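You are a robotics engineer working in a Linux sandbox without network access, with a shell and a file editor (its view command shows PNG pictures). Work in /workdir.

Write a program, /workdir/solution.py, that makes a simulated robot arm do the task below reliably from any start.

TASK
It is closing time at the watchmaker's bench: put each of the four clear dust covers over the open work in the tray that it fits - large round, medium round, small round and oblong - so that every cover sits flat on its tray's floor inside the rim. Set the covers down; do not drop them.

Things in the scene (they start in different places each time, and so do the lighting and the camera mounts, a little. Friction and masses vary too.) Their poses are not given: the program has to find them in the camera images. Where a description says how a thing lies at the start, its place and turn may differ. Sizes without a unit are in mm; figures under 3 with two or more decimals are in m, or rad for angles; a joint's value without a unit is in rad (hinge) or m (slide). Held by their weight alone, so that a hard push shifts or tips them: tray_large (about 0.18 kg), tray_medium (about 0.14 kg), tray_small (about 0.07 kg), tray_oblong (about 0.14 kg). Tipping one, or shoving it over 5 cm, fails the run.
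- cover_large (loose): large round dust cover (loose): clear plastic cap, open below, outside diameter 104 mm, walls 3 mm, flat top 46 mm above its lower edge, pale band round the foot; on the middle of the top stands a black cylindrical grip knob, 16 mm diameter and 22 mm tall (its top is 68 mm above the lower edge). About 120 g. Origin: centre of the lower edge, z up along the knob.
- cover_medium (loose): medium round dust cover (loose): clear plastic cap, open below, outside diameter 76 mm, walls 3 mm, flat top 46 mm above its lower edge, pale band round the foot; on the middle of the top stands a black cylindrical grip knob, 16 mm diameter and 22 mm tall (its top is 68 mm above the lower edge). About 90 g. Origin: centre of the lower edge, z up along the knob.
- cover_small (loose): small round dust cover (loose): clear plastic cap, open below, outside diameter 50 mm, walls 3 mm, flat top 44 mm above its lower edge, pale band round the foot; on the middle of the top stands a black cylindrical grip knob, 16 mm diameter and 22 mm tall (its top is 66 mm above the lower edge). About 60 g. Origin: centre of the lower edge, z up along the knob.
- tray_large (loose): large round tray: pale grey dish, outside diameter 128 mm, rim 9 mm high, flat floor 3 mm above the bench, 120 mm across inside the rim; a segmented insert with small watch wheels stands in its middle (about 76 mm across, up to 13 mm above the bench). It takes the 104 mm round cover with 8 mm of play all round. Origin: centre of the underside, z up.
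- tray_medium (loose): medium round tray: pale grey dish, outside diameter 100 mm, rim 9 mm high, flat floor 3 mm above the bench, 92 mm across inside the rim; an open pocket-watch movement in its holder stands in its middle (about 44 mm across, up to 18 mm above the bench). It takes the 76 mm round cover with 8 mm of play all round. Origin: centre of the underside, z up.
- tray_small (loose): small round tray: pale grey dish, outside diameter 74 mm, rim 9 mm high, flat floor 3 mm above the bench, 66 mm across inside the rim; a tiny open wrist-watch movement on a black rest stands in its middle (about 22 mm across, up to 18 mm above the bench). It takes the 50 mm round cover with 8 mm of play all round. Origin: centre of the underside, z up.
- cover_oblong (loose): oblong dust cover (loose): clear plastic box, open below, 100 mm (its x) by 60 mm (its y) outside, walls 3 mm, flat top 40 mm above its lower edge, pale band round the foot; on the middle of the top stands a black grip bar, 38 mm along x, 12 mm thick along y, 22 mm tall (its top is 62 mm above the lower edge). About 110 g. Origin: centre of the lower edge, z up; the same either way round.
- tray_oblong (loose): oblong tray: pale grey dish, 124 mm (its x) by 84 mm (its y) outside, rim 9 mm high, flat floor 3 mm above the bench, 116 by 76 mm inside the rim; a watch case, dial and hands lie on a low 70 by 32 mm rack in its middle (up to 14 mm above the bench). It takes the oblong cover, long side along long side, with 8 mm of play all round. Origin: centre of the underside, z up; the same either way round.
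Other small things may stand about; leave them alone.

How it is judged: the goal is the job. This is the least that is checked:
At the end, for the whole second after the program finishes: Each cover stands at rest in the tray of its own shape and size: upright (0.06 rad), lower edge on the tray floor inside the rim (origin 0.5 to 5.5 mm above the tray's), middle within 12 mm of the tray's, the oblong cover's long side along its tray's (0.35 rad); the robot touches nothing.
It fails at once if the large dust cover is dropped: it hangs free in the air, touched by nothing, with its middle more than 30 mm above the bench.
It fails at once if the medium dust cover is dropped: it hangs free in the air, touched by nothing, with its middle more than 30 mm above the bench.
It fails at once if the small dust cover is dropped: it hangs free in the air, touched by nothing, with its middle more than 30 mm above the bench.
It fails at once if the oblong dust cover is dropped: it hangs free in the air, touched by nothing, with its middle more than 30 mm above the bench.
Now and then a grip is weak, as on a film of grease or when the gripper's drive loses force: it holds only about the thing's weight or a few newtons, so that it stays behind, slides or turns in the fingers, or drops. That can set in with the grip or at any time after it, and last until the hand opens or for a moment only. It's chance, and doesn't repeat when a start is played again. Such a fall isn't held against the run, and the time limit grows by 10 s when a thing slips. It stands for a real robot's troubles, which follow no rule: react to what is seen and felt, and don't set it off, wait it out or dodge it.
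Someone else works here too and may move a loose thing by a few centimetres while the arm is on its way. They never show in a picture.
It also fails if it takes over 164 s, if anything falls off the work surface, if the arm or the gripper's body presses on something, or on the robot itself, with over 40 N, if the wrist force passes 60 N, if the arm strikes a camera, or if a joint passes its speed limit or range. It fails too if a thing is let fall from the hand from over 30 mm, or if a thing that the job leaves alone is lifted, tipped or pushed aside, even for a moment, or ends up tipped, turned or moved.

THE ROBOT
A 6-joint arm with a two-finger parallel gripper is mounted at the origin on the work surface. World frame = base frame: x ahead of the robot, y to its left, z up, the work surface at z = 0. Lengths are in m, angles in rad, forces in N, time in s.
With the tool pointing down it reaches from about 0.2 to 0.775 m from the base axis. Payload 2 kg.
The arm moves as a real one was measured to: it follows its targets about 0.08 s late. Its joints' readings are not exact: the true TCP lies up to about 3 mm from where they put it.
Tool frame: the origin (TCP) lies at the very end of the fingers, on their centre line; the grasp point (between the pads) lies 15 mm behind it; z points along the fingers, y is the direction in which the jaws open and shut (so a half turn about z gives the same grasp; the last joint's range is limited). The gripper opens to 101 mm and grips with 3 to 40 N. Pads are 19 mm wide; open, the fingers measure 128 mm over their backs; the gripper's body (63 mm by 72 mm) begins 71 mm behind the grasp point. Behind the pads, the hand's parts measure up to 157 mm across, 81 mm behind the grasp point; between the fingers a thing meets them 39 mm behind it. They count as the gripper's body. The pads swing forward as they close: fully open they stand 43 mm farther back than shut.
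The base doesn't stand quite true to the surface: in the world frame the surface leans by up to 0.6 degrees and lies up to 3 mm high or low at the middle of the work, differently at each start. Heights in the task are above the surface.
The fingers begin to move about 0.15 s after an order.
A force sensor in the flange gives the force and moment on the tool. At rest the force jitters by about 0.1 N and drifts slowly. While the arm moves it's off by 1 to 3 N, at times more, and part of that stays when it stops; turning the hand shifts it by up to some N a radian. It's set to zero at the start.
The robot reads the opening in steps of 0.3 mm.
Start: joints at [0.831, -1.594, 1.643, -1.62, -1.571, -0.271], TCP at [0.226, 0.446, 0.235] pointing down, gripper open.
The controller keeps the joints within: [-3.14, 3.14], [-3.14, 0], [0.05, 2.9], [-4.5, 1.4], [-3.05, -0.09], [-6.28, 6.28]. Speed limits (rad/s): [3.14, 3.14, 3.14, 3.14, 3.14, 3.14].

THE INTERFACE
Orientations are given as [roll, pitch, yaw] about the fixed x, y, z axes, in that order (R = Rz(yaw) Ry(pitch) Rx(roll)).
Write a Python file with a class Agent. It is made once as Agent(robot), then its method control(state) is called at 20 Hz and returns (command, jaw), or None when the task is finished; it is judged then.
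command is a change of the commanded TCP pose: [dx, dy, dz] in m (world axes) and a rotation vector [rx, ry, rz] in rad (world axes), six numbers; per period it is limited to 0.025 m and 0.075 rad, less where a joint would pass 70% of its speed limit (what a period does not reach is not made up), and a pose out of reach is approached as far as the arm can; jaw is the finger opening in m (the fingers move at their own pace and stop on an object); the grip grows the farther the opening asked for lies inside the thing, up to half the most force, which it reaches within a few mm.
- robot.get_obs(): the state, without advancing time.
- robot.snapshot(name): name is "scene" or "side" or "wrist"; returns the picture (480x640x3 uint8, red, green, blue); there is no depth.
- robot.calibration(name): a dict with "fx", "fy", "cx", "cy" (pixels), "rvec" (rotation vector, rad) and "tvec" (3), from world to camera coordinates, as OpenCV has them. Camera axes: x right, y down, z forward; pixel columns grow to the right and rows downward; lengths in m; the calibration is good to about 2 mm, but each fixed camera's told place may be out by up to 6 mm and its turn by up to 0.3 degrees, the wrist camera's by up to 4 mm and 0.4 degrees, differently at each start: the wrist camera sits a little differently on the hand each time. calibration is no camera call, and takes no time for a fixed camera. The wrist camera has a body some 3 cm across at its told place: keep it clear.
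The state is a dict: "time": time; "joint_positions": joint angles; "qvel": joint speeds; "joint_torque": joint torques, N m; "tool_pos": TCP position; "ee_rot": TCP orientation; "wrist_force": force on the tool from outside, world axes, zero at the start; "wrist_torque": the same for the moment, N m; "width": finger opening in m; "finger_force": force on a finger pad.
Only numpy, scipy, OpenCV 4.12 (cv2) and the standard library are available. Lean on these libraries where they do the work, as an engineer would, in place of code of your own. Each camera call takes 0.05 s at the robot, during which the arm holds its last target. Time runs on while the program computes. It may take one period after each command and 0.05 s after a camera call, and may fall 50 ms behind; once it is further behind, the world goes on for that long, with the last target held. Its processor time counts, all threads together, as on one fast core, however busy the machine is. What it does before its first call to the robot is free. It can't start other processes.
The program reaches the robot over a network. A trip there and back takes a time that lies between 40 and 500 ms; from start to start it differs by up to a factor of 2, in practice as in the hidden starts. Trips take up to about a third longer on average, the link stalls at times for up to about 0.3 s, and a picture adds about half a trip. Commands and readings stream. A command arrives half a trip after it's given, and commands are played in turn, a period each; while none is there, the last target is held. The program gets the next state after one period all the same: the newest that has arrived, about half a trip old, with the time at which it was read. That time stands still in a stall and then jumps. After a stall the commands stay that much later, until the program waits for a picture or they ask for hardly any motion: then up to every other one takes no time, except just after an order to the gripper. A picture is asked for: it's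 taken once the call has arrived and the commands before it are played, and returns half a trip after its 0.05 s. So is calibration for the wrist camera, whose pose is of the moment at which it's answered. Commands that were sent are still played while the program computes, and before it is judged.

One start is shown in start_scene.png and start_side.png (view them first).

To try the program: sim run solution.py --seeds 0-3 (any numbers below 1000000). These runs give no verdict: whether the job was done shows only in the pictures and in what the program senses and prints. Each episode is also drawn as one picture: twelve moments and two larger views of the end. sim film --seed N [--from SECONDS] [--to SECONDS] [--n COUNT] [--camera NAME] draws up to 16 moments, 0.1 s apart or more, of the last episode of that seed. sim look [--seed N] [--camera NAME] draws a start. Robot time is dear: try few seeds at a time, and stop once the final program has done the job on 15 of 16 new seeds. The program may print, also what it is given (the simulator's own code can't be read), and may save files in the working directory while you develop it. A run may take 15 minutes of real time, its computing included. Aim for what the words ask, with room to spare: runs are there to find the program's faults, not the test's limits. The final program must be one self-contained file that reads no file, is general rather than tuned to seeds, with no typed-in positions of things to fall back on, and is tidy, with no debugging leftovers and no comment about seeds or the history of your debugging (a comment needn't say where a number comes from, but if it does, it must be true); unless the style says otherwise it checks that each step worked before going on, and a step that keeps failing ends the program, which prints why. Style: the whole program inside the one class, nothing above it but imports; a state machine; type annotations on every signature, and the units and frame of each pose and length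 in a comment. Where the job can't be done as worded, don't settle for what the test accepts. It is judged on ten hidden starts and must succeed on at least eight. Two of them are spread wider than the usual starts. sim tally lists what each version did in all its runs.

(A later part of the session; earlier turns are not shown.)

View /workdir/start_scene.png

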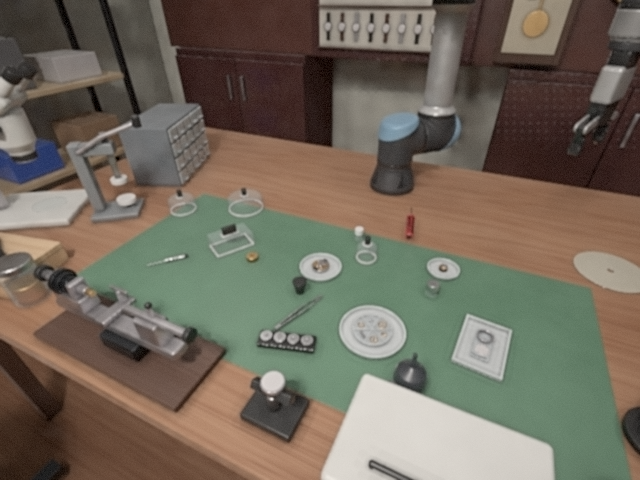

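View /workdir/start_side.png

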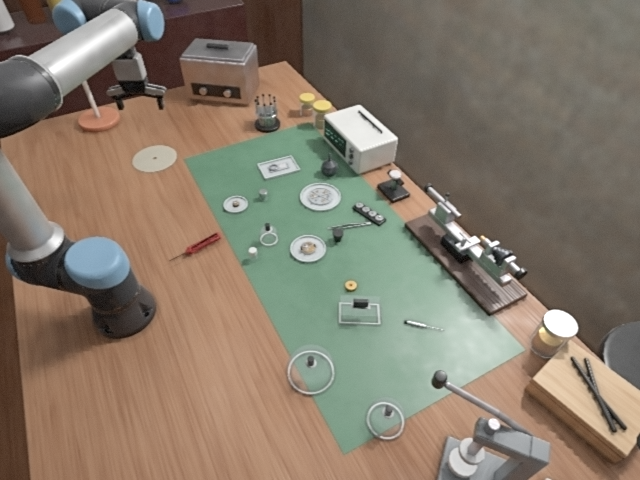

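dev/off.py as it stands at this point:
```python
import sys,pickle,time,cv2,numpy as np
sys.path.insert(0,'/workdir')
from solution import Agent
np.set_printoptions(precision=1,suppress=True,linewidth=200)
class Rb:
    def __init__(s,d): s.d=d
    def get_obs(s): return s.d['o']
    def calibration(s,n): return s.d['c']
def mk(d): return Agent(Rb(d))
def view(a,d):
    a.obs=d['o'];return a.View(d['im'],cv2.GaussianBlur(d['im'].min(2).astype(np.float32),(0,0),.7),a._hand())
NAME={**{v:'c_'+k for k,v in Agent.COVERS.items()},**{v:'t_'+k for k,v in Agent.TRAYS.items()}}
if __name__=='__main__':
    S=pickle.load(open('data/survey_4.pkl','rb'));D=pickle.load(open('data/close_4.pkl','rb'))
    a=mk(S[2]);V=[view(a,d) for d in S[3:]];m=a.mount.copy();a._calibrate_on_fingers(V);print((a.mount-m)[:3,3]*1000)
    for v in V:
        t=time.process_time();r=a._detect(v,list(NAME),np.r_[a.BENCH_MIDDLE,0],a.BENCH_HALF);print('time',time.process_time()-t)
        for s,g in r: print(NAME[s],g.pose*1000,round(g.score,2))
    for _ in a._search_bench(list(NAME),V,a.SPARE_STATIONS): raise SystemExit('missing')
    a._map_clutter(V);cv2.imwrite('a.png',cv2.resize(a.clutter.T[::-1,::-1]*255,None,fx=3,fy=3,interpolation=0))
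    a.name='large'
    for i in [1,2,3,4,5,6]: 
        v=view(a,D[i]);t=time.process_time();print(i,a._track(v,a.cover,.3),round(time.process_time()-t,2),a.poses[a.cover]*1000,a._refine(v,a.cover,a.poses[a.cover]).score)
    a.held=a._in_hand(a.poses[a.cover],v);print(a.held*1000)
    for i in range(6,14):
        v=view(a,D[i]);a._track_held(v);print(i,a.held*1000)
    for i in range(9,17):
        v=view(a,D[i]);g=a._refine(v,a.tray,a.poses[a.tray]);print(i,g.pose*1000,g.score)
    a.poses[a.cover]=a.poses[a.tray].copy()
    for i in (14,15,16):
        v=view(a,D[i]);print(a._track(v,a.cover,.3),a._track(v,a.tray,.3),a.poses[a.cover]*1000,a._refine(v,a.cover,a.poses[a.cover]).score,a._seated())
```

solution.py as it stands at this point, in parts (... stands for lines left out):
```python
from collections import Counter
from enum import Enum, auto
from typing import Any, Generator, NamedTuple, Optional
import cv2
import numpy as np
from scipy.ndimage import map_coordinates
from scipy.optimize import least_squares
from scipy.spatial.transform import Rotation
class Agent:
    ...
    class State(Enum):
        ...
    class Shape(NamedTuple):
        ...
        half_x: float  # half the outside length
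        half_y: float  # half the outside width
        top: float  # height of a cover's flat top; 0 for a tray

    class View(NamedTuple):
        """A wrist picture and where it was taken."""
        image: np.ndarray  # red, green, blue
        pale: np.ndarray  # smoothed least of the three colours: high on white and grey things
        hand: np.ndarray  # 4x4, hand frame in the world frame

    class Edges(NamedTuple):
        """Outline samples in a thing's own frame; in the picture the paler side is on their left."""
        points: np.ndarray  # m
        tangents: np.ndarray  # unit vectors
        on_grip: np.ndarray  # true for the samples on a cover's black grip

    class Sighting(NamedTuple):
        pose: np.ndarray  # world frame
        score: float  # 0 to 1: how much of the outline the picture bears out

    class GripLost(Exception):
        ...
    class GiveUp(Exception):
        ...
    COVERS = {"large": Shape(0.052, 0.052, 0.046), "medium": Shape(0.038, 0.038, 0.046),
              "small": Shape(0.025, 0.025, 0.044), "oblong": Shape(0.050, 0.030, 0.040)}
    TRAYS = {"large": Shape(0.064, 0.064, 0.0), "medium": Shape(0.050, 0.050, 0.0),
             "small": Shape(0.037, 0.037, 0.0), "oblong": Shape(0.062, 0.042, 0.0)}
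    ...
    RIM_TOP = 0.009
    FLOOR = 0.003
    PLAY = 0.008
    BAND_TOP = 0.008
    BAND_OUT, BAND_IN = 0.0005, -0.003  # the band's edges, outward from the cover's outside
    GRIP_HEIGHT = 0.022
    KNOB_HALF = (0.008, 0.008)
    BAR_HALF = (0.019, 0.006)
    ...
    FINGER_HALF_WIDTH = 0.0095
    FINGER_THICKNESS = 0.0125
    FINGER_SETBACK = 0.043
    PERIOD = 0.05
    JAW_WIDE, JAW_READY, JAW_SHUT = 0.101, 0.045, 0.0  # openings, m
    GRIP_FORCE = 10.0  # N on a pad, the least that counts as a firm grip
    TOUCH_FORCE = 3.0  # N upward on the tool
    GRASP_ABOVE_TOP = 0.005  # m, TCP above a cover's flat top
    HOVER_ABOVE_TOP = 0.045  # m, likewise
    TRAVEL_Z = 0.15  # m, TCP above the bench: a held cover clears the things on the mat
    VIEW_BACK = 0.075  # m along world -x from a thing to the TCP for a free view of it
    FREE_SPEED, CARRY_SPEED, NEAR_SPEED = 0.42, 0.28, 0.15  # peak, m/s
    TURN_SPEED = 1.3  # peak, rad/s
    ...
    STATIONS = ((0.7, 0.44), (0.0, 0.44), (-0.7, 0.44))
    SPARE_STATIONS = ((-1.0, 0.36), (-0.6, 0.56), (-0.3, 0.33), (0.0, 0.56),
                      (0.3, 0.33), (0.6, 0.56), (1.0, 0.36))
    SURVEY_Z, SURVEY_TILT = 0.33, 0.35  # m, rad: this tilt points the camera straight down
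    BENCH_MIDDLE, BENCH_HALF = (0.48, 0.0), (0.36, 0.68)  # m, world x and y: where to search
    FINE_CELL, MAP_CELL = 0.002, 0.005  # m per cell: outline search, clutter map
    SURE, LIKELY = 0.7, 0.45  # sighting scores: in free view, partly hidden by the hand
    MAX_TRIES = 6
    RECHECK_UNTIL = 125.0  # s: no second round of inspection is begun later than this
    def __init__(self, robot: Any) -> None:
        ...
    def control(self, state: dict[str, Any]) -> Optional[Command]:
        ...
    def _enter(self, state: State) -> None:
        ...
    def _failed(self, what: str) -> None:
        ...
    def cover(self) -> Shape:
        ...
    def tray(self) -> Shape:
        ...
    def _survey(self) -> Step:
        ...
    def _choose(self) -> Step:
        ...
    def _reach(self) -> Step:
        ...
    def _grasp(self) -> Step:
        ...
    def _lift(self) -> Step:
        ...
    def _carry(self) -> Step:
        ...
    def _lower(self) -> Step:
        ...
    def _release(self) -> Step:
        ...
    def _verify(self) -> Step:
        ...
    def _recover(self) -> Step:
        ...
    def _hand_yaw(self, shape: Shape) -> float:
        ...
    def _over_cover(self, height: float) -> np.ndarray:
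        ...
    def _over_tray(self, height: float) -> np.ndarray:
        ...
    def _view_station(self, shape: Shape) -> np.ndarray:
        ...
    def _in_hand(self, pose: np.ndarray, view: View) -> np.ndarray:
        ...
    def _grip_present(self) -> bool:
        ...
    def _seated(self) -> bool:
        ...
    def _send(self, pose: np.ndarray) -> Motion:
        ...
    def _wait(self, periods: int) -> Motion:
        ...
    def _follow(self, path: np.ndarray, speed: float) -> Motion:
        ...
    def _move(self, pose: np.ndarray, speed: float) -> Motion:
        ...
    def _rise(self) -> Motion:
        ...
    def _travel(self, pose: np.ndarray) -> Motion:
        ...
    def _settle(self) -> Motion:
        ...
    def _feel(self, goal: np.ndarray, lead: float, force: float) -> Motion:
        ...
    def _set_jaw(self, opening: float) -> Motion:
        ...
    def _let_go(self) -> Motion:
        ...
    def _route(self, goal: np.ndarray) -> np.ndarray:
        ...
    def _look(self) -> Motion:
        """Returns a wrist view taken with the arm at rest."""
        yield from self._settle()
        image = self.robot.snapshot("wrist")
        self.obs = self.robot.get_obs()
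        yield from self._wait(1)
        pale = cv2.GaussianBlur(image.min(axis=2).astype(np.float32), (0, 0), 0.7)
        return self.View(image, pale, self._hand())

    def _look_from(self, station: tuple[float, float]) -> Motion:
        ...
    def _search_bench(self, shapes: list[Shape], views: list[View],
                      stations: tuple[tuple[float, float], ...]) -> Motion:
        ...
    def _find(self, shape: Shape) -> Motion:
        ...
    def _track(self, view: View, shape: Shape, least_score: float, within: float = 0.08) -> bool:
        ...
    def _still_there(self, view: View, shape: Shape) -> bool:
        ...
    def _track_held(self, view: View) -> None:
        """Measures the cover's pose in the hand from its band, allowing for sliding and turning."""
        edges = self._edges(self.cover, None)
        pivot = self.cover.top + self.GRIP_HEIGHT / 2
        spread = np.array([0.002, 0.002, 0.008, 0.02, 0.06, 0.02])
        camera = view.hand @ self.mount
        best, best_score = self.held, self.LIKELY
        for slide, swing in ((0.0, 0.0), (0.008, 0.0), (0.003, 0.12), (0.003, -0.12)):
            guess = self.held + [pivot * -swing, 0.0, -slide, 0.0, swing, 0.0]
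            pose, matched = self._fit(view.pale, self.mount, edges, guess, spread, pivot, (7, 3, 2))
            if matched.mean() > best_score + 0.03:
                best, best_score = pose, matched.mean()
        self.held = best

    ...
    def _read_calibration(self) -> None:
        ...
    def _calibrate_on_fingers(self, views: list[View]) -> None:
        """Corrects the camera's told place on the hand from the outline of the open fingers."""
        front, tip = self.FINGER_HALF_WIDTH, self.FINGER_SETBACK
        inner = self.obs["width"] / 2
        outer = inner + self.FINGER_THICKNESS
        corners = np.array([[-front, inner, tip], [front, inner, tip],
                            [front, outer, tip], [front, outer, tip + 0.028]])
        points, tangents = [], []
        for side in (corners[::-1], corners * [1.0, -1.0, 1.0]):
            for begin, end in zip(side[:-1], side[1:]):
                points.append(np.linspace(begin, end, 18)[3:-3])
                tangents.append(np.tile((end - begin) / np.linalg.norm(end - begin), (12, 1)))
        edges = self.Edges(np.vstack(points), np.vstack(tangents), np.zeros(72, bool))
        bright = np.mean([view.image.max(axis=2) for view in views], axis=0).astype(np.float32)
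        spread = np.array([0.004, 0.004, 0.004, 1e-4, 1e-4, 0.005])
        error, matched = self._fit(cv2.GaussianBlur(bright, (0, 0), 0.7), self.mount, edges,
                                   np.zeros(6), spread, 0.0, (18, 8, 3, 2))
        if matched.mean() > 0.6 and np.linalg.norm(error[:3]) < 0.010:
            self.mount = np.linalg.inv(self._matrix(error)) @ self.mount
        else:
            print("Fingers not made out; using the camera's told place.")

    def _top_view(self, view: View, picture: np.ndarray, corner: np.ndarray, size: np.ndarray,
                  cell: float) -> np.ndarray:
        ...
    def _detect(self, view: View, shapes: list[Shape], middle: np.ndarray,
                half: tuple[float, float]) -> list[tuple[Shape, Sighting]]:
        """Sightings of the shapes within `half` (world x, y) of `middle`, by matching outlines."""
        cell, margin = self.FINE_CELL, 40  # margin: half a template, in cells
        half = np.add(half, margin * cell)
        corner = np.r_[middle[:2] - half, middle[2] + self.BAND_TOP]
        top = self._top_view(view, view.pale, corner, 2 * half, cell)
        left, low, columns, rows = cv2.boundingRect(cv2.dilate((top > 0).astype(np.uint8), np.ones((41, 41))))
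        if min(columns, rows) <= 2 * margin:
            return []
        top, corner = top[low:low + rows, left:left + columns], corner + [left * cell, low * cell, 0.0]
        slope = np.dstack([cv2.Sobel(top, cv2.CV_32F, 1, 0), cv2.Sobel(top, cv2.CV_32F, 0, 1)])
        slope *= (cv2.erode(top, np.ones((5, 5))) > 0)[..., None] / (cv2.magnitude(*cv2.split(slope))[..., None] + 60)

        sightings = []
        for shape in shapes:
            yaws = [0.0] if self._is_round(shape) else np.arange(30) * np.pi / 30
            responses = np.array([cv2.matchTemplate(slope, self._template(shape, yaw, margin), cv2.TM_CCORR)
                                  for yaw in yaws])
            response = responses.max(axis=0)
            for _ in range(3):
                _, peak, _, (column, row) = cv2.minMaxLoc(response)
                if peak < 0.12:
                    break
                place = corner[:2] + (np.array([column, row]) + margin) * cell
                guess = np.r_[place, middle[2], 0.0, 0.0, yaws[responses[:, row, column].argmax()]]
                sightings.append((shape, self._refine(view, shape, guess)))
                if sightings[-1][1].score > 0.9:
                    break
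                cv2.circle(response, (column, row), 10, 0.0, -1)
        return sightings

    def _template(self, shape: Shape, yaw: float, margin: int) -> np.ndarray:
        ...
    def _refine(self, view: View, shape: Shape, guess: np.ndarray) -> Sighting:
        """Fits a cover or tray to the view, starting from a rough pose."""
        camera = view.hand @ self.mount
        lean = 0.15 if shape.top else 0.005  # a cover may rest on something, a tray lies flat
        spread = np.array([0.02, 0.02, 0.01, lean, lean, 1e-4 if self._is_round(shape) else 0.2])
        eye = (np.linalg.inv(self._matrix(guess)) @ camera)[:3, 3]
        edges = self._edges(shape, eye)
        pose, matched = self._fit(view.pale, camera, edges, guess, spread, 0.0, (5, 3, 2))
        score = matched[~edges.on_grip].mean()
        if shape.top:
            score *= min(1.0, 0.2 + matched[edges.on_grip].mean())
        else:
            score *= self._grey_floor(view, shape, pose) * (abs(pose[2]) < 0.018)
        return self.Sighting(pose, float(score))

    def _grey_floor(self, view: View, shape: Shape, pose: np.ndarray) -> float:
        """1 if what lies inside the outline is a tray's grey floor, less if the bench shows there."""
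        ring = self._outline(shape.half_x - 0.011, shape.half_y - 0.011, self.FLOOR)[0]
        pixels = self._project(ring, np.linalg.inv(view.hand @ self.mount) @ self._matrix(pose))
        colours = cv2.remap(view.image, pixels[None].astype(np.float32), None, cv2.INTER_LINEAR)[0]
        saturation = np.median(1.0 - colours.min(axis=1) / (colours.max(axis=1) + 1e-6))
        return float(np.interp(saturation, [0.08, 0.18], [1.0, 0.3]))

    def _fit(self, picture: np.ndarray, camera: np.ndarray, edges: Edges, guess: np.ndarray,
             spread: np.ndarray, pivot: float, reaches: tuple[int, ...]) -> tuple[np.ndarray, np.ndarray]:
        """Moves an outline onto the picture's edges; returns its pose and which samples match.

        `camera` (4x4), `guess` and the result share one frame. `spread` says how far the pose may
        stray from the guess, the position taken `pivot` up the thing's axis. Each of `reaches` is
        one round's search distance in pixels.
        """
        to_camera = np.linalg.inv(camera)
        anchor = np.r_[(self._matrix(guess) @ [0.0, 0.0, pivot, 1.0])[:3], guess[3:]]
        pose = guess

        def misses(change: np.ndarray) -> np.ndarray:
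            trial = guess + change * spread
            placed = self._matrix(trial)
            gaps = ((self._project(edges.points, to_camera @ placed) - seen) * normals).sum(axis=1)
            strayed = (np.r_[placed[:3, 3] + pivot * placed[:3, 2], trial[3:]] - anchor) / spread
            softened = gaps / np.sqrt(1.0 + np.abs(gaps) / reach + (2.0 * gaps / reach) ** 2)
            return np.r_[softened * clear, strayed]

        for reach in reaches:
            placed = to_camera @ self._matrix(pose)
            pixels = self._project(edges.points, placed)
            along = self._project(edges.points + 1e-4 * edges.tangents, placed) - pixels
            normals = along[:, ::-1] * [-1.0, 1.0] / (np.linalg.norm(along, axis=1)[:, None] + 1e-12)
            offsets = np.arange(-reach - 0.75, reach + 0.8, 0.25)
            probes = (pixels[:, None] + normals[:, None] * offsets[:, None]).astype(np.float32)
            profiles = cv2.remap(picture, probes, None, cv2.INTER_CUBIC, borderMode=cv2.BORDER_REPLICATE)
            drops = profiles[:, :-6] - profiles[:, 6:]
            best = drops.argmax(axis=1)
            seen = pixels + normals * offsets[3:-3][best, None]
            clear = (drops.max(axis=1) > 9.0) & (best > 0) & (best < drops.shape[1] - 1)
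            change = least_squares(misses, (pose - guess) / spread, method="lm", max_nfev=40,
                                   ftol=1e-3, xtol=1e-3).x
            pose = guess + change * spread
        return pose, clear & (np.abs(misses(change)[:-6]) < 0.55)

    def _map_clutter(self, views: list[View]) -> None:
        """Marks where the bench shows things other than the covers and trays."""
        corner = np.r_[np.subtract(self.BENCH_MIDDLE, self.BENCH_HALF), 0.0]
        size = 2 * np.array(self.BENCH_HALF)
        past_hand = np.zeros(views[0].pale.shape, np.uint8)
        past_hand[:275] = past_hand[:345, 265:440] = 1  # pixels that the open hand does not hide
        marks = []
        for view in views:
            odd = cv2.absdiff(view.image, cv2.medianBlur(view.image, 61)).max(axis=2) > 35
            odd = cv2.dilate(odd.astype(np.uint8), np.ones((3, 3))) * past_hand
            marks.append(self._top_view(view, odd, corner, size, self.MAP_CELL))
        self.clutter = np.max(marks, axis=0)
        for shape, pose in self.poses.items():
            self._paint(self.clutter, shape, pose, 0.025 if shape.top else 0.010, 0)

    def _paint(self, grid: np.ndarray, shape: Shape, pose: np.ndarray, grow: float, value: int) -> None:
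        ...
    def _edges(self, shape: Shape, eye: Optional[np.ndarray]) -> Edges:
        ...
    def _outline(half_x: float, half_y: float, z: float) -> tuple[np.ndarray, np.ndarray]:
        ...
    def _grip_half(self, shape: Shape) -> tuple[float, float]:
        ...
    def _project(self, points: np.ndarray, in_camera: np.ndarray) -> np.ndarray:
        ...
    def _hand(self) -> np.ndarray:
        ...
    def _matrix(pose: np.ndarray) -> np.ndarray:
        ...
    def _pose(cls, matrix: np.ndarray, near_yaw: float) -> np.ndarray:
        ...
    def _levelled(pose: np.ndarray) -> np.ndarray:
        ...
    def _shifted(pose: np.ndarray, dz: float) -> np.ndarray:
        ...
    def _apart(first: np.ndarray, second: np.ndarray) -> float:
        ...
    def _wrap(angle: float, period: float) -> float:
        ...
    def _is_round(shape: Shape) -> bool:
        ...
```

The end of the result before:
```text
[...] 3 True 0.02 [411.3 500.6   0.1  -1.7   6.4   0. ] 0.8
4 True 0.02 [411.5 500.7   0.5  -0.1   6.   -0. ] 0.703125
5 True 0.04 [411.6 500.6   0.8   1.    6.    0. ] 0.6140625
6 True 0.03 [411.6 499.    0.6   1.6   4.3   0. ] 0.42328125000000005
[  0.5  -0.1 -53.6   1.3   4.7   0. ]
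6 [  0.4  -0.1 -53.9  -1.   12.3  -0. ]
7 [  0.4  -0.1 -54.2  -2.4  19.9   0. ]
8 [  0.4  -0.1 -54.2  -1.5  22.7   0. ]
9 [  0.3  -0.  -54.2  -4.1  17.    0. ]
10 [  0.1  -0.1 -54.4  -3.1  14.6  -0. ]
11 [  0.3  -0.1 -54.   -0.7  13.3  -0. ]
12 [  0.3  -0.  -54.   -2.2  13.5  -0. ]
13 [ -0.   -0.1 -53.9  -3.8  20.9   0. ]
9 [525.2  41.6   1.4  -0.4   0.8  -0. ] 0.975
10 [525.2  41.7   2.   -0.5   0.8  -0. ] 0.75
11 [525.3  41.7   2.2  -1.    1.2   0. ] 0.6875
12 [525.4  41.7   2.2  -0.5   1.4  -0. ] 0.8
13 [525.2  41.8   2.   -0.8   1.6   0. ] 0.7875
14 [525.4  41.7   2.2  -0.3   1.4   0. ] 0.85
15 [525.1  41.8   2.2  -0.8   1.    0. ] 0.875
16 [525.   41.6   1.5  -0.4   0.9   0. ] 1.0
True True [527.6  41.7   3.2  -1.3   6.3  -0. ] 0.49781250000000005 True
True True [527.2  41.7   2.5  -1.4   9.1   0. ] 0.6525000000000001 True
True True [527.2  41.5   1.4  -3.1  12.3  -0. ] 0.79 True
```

```bash
cd /workdir; python3 - <<'E'
import re
s=open('solution.py').read()
s=s.replace("""        pale: np.ndarray  # smoothed least of the three colours: high on white and grey things
""","""        tones: np.ndarray  # smoothed least and greatest colour: they bring out pale and black things
""")
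s=s.replace("""        on_grip: np.ndarray  # true for the samples on a cover's black grip""","""        black: np.ndarray  # true for the samples on a cover's grip or on a finger""").replace("on_grip","black")
s=s.replace("""        pale = cv2.GaussianBlur(image.min(axis=2).astype(np.float32), (0, 0), 0.7)
        return self.View(image, pale, self._hand())
""","""        return self._view(image)

    def _view(self, image: np.ndarray) -> View:
        red, green, blue = cv2.split(image)
        tones = cv2.merge([cv2.min(cv2.min(red, green), blue), cv2.max(cv2.max(red, green), blue)])
        return self.View(image, cv2.GaussianBlur(tones.astype(np.float32), (0, 0), 0.7), self._hand())
""")
s=s.replace("self._fit(view.pale,","self._fit(view.tones,").replace("self._top_view(view, view.pale,","self._top_view(view, view.tones[..., 0],").replace("views[0].pale.shape","views[0].image.shape[:2]")
s=s.replace("""np.zeros(72, bool))
        bright = np.mean([view.image.max(axis=2) for view in views], axis=0).astype(np.float32)
""","""np.ones(72, bool))
        tones = np.mean([view.tones for view in views], axis=0)
""").replace("""self._fit(cv2.GaussianBlur(bright, (0, 0), 0.7), self.mount, edges,
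                                   np.zeros(6), spread, 0.0, (18, 8, 3, 2))""","self._fit(tones, self.mount, edges, np.zeros(6), spread, 0.0, (18, 8, 3, 2))")
s=s.replace("def _fit(self, picture:","def _fit(self, tones:").replace("""cv2.remap(picture, probes, None, cv2.INTER_CUBIC, borderMode=cv2.BORDER_REPLICATE)
""","""cv2.remap(tones, probes, None, cv2.INTER_CUBIC, borderMode=cv2.BORDER_REPLICATE)
            profiles = np.where(edges.black[:, None], profiles[..., 1], profiles[..., 0])
""")
s=s.replace("        camera = view.hand @ self.mount\n        best, best","        best, best")
open('solution.py','w').write(s)
s=open('dev/off.py').read()
s=s.replace("a.View(d['im'],cv2.GaussianBlur(d['im'].min(2).astype(np.float32),(0,0),.7),a._hand())","a._view(d['im'])")
s=s.replace("if __name__","""def draw(a,v,shape,pose):
    cam=v.hand@a.mount;e=a._edges(shape,(np.linalg.inv(a._matrix(pose))@cam)[:3,3])
    p,m=a._fit(v.tones,cam,e,pose,np.array([.02,.02,.01,.15,.15,.01]),0,(2,));uv=a._project(e.points,np.linalg.inv(cam)@a._matrix(p))
    c=uv.mean(0);k=400/(np.ptp(uv,axis=0).max()*1.3)
    im=cv2.warpAffine(v.image[...,::-1].copy(),np.array([[k,0,200-k*c[0]],[0,k,200-k*c[1]]]),(400,400),flags=cv2.INTER_CUBIC)
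    for q,ok in zip((uv-c)*k+200,m): cv2.circle(im,tuple(np.round(q).astype(int)),1,(255,0,0) if ok else (0,0,255),-1)
    cv2.putText(im,'%s %.2f %.2f'%(NAME[shape],m[~e.black].mean(),m[e.black].mean() if shape.top else 0),(5,15),0,.5,(0,255,255));return im
def sheet(I,f,n=5):
    I=I+[I[0]*0]*(-len(I)%n);cv2.imwrite(f,np.vstack([np.hstack(I[k:k+n]) for k in range(0,len(I),n)]))
if __name__""")
s=s.replace("        for s,g in r: print(NAME[s],g.pose*1000,round(g.score,2))","""        for s,g in r:
            if g.score>.3: print(NAME[s],g.pose*1000,round(g.score,2))
            if g.score>.5 and s.top: I.append(draw(a,v,s,g.pose))""").replace("    a=mk(S[2]);","    I=[];a=mk(S[2]);").replace("a.poses[a.cover]).score)\n","a.poses[a.cover]).score);I.append(draw(a,v,a.cover,a.poses[a.cover]))\n").replace("a._seated())","a._seated());I.append(draw(a,v,a.cover,a.poses[a.cover]))\n    sheet(I,'b.png')")
open('dev/off.py','w').write(s)
E
OMP_NUM_THREADS=1 python3 dev/off.py
```

View /workdir/b.png

View /workdir/a.png

```text
[ 0.7 -0.3  1.5]
time 1.119535962
c_large [410.8 500.4  -1.   -9.3  13.2  -0. ] 0.74
c_medium [503.2 312.7  -7.6 -10.   91.2   0. ] 0.45
c_small [398.2 322.   -3.5 -52.7  80.2  -0. ] 0.88
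c_oblong [ 338.5 -194.7   -0.9  -38.4   18.  2469.9] 0.33
t_large [524.3  41.2   1.2  -0.4   0.7   0. ] 1.0
t_medium [531.1  54.   -1.2   0.1  -0.2  -0. ] 0.36
t_small [500.4 312.2   3.1   0.1  -0.1  -0. ] 1.0
time 0.9722325939999998
c_medium [ 406.6 -304.5   -1.     3.4   12.1    0. ] 0.7
c_medium [524.3  41.9   6.2  91.1  87.    0. ] 0.3
c_small [398.9 324.8  -3.2 -12.2  15.7   0. ] 0.62
c_oblong [ 628.3 -329.8   -1.7    8.4   14.5 1083.4] 0.54
c_oblong [ 380.8 -149.9   -5.1   -1.6  -44.8 3082. ] 0.32
t_large [525.1  41.8   1.3   0.    0.   -0. ] 1.0
t_small [501.7 311.4   4.3   0.4   0.2   0. ] 1.0
t_oblong [ 394.  -159.5    3.6    0.6    0.1 3073.3] 0.95
time 1.0924604430000002
c_medium [ 408.3 -303.1   -2.5   -6.3    7.2   -0. ] 0.71
c_oblong [ 630.8 -328.9   -4.4    5.8   29.5 1089.2] 0.7
c_oblong [ 409.3 -170.3  -19.4 -140.2  -60.6 3056.5] 0.32
c_oblong [ 240.7 -234.4   -3.9  -29.9   21.5 1566.9] 0.31
t_large [525.9  42.    2.8   0.3   0.2  -0. ] 1.0
t_medium [ 521.8 -461.3    2.3    0.    -0.4    0. ] 1.0
t_small [ 406.9 -301.7   16.6   -0.    -0.1   -0. ] 0.52
t_small [528.9  46.8  -7.8  -1.4   0.5  -0. ] 0.7
t_oblong [ 394.9 -159.4    3.9    0.    -0.  3073.5] 1.0
1 True 0.02 [412.6 500.   -0.   -5.9   3.3   0. ] 0.7604687499999999
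2 True 0.03 [411.7 499.7   0.1  -4.9   5.4   0. ] 0.71140625
3 True 0.02 [411.3 500.6   0.1  -1.9   6.8  -0. ] 0.7749999999999999
4 True 0.02 [411.5 500.7   0.5  -0.4   5.9  -0. ] 0.703125
5 True 0.04 [411.5 500.6   0.8   1.2   5.9   0. ] 0.6140625
6 True 0.04 [411.6 499.    0.6   2.    3.7   0. ] 0.42328125000000005
[  0.5  -0.1 -53.6   1.7   4.1   0. ]
6 [  0.4  -0.1 -53.9  -1.   12.5  -0. ]
7 [  0.4  -0.1 -54.2  -2.2  18.8   0. ]
8 [  0.4  -0.1 -54.2  -2.1  21.9   0. ]
9 [  0.3  -0.  -54.2  -4.6  16.7  -0. ]
10 [  0.1  -0.1 -54.4  -2.7  14.8  -0. ]
11 [  0.2  -0.1 -54.   -1.1  13.   -0. ]
12 [  0.3  -0.1 -54.1  -3.1  15.5  -0. ]
13 [ -0.   -0.1 -53.9  -3.7  20.7  -0. ]
9 [525.2  41.6   1.4  -0.4   0.8  -0. ] 0.975
10 [525.2  41.7   2.   -0.5   0.8  -0. ] 0.75
11 [525.3  41.7   2.2  -1.    1.2   0. ] 0.6875
12 [525.4  41.7   2.2  -0.5   1.4  -0. ] 0.8
13 [525.2  41.8   2.   -0.8   1.6   0. ] 0.7875
14 [525.4  41.7   2.2  -0.3   1.4   0. ] 0.85
15 [525.1  41.8   2.2  -0.8   1.    0. ] 0.875
16 [525.   41.6   1.5  -0.4   0.9   0. ] 1.0
True True [527.6  41.7   3.2  -1.1   6.6   0. ] 0.4809375000000001 True
True True [527.2  41.7   2.4  -1.3   8.9  -0. ] 0.6525000000000001 True
True True [527.2  41.5   1.5  -2.8  12.5  -0. ] 0.795 True
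```

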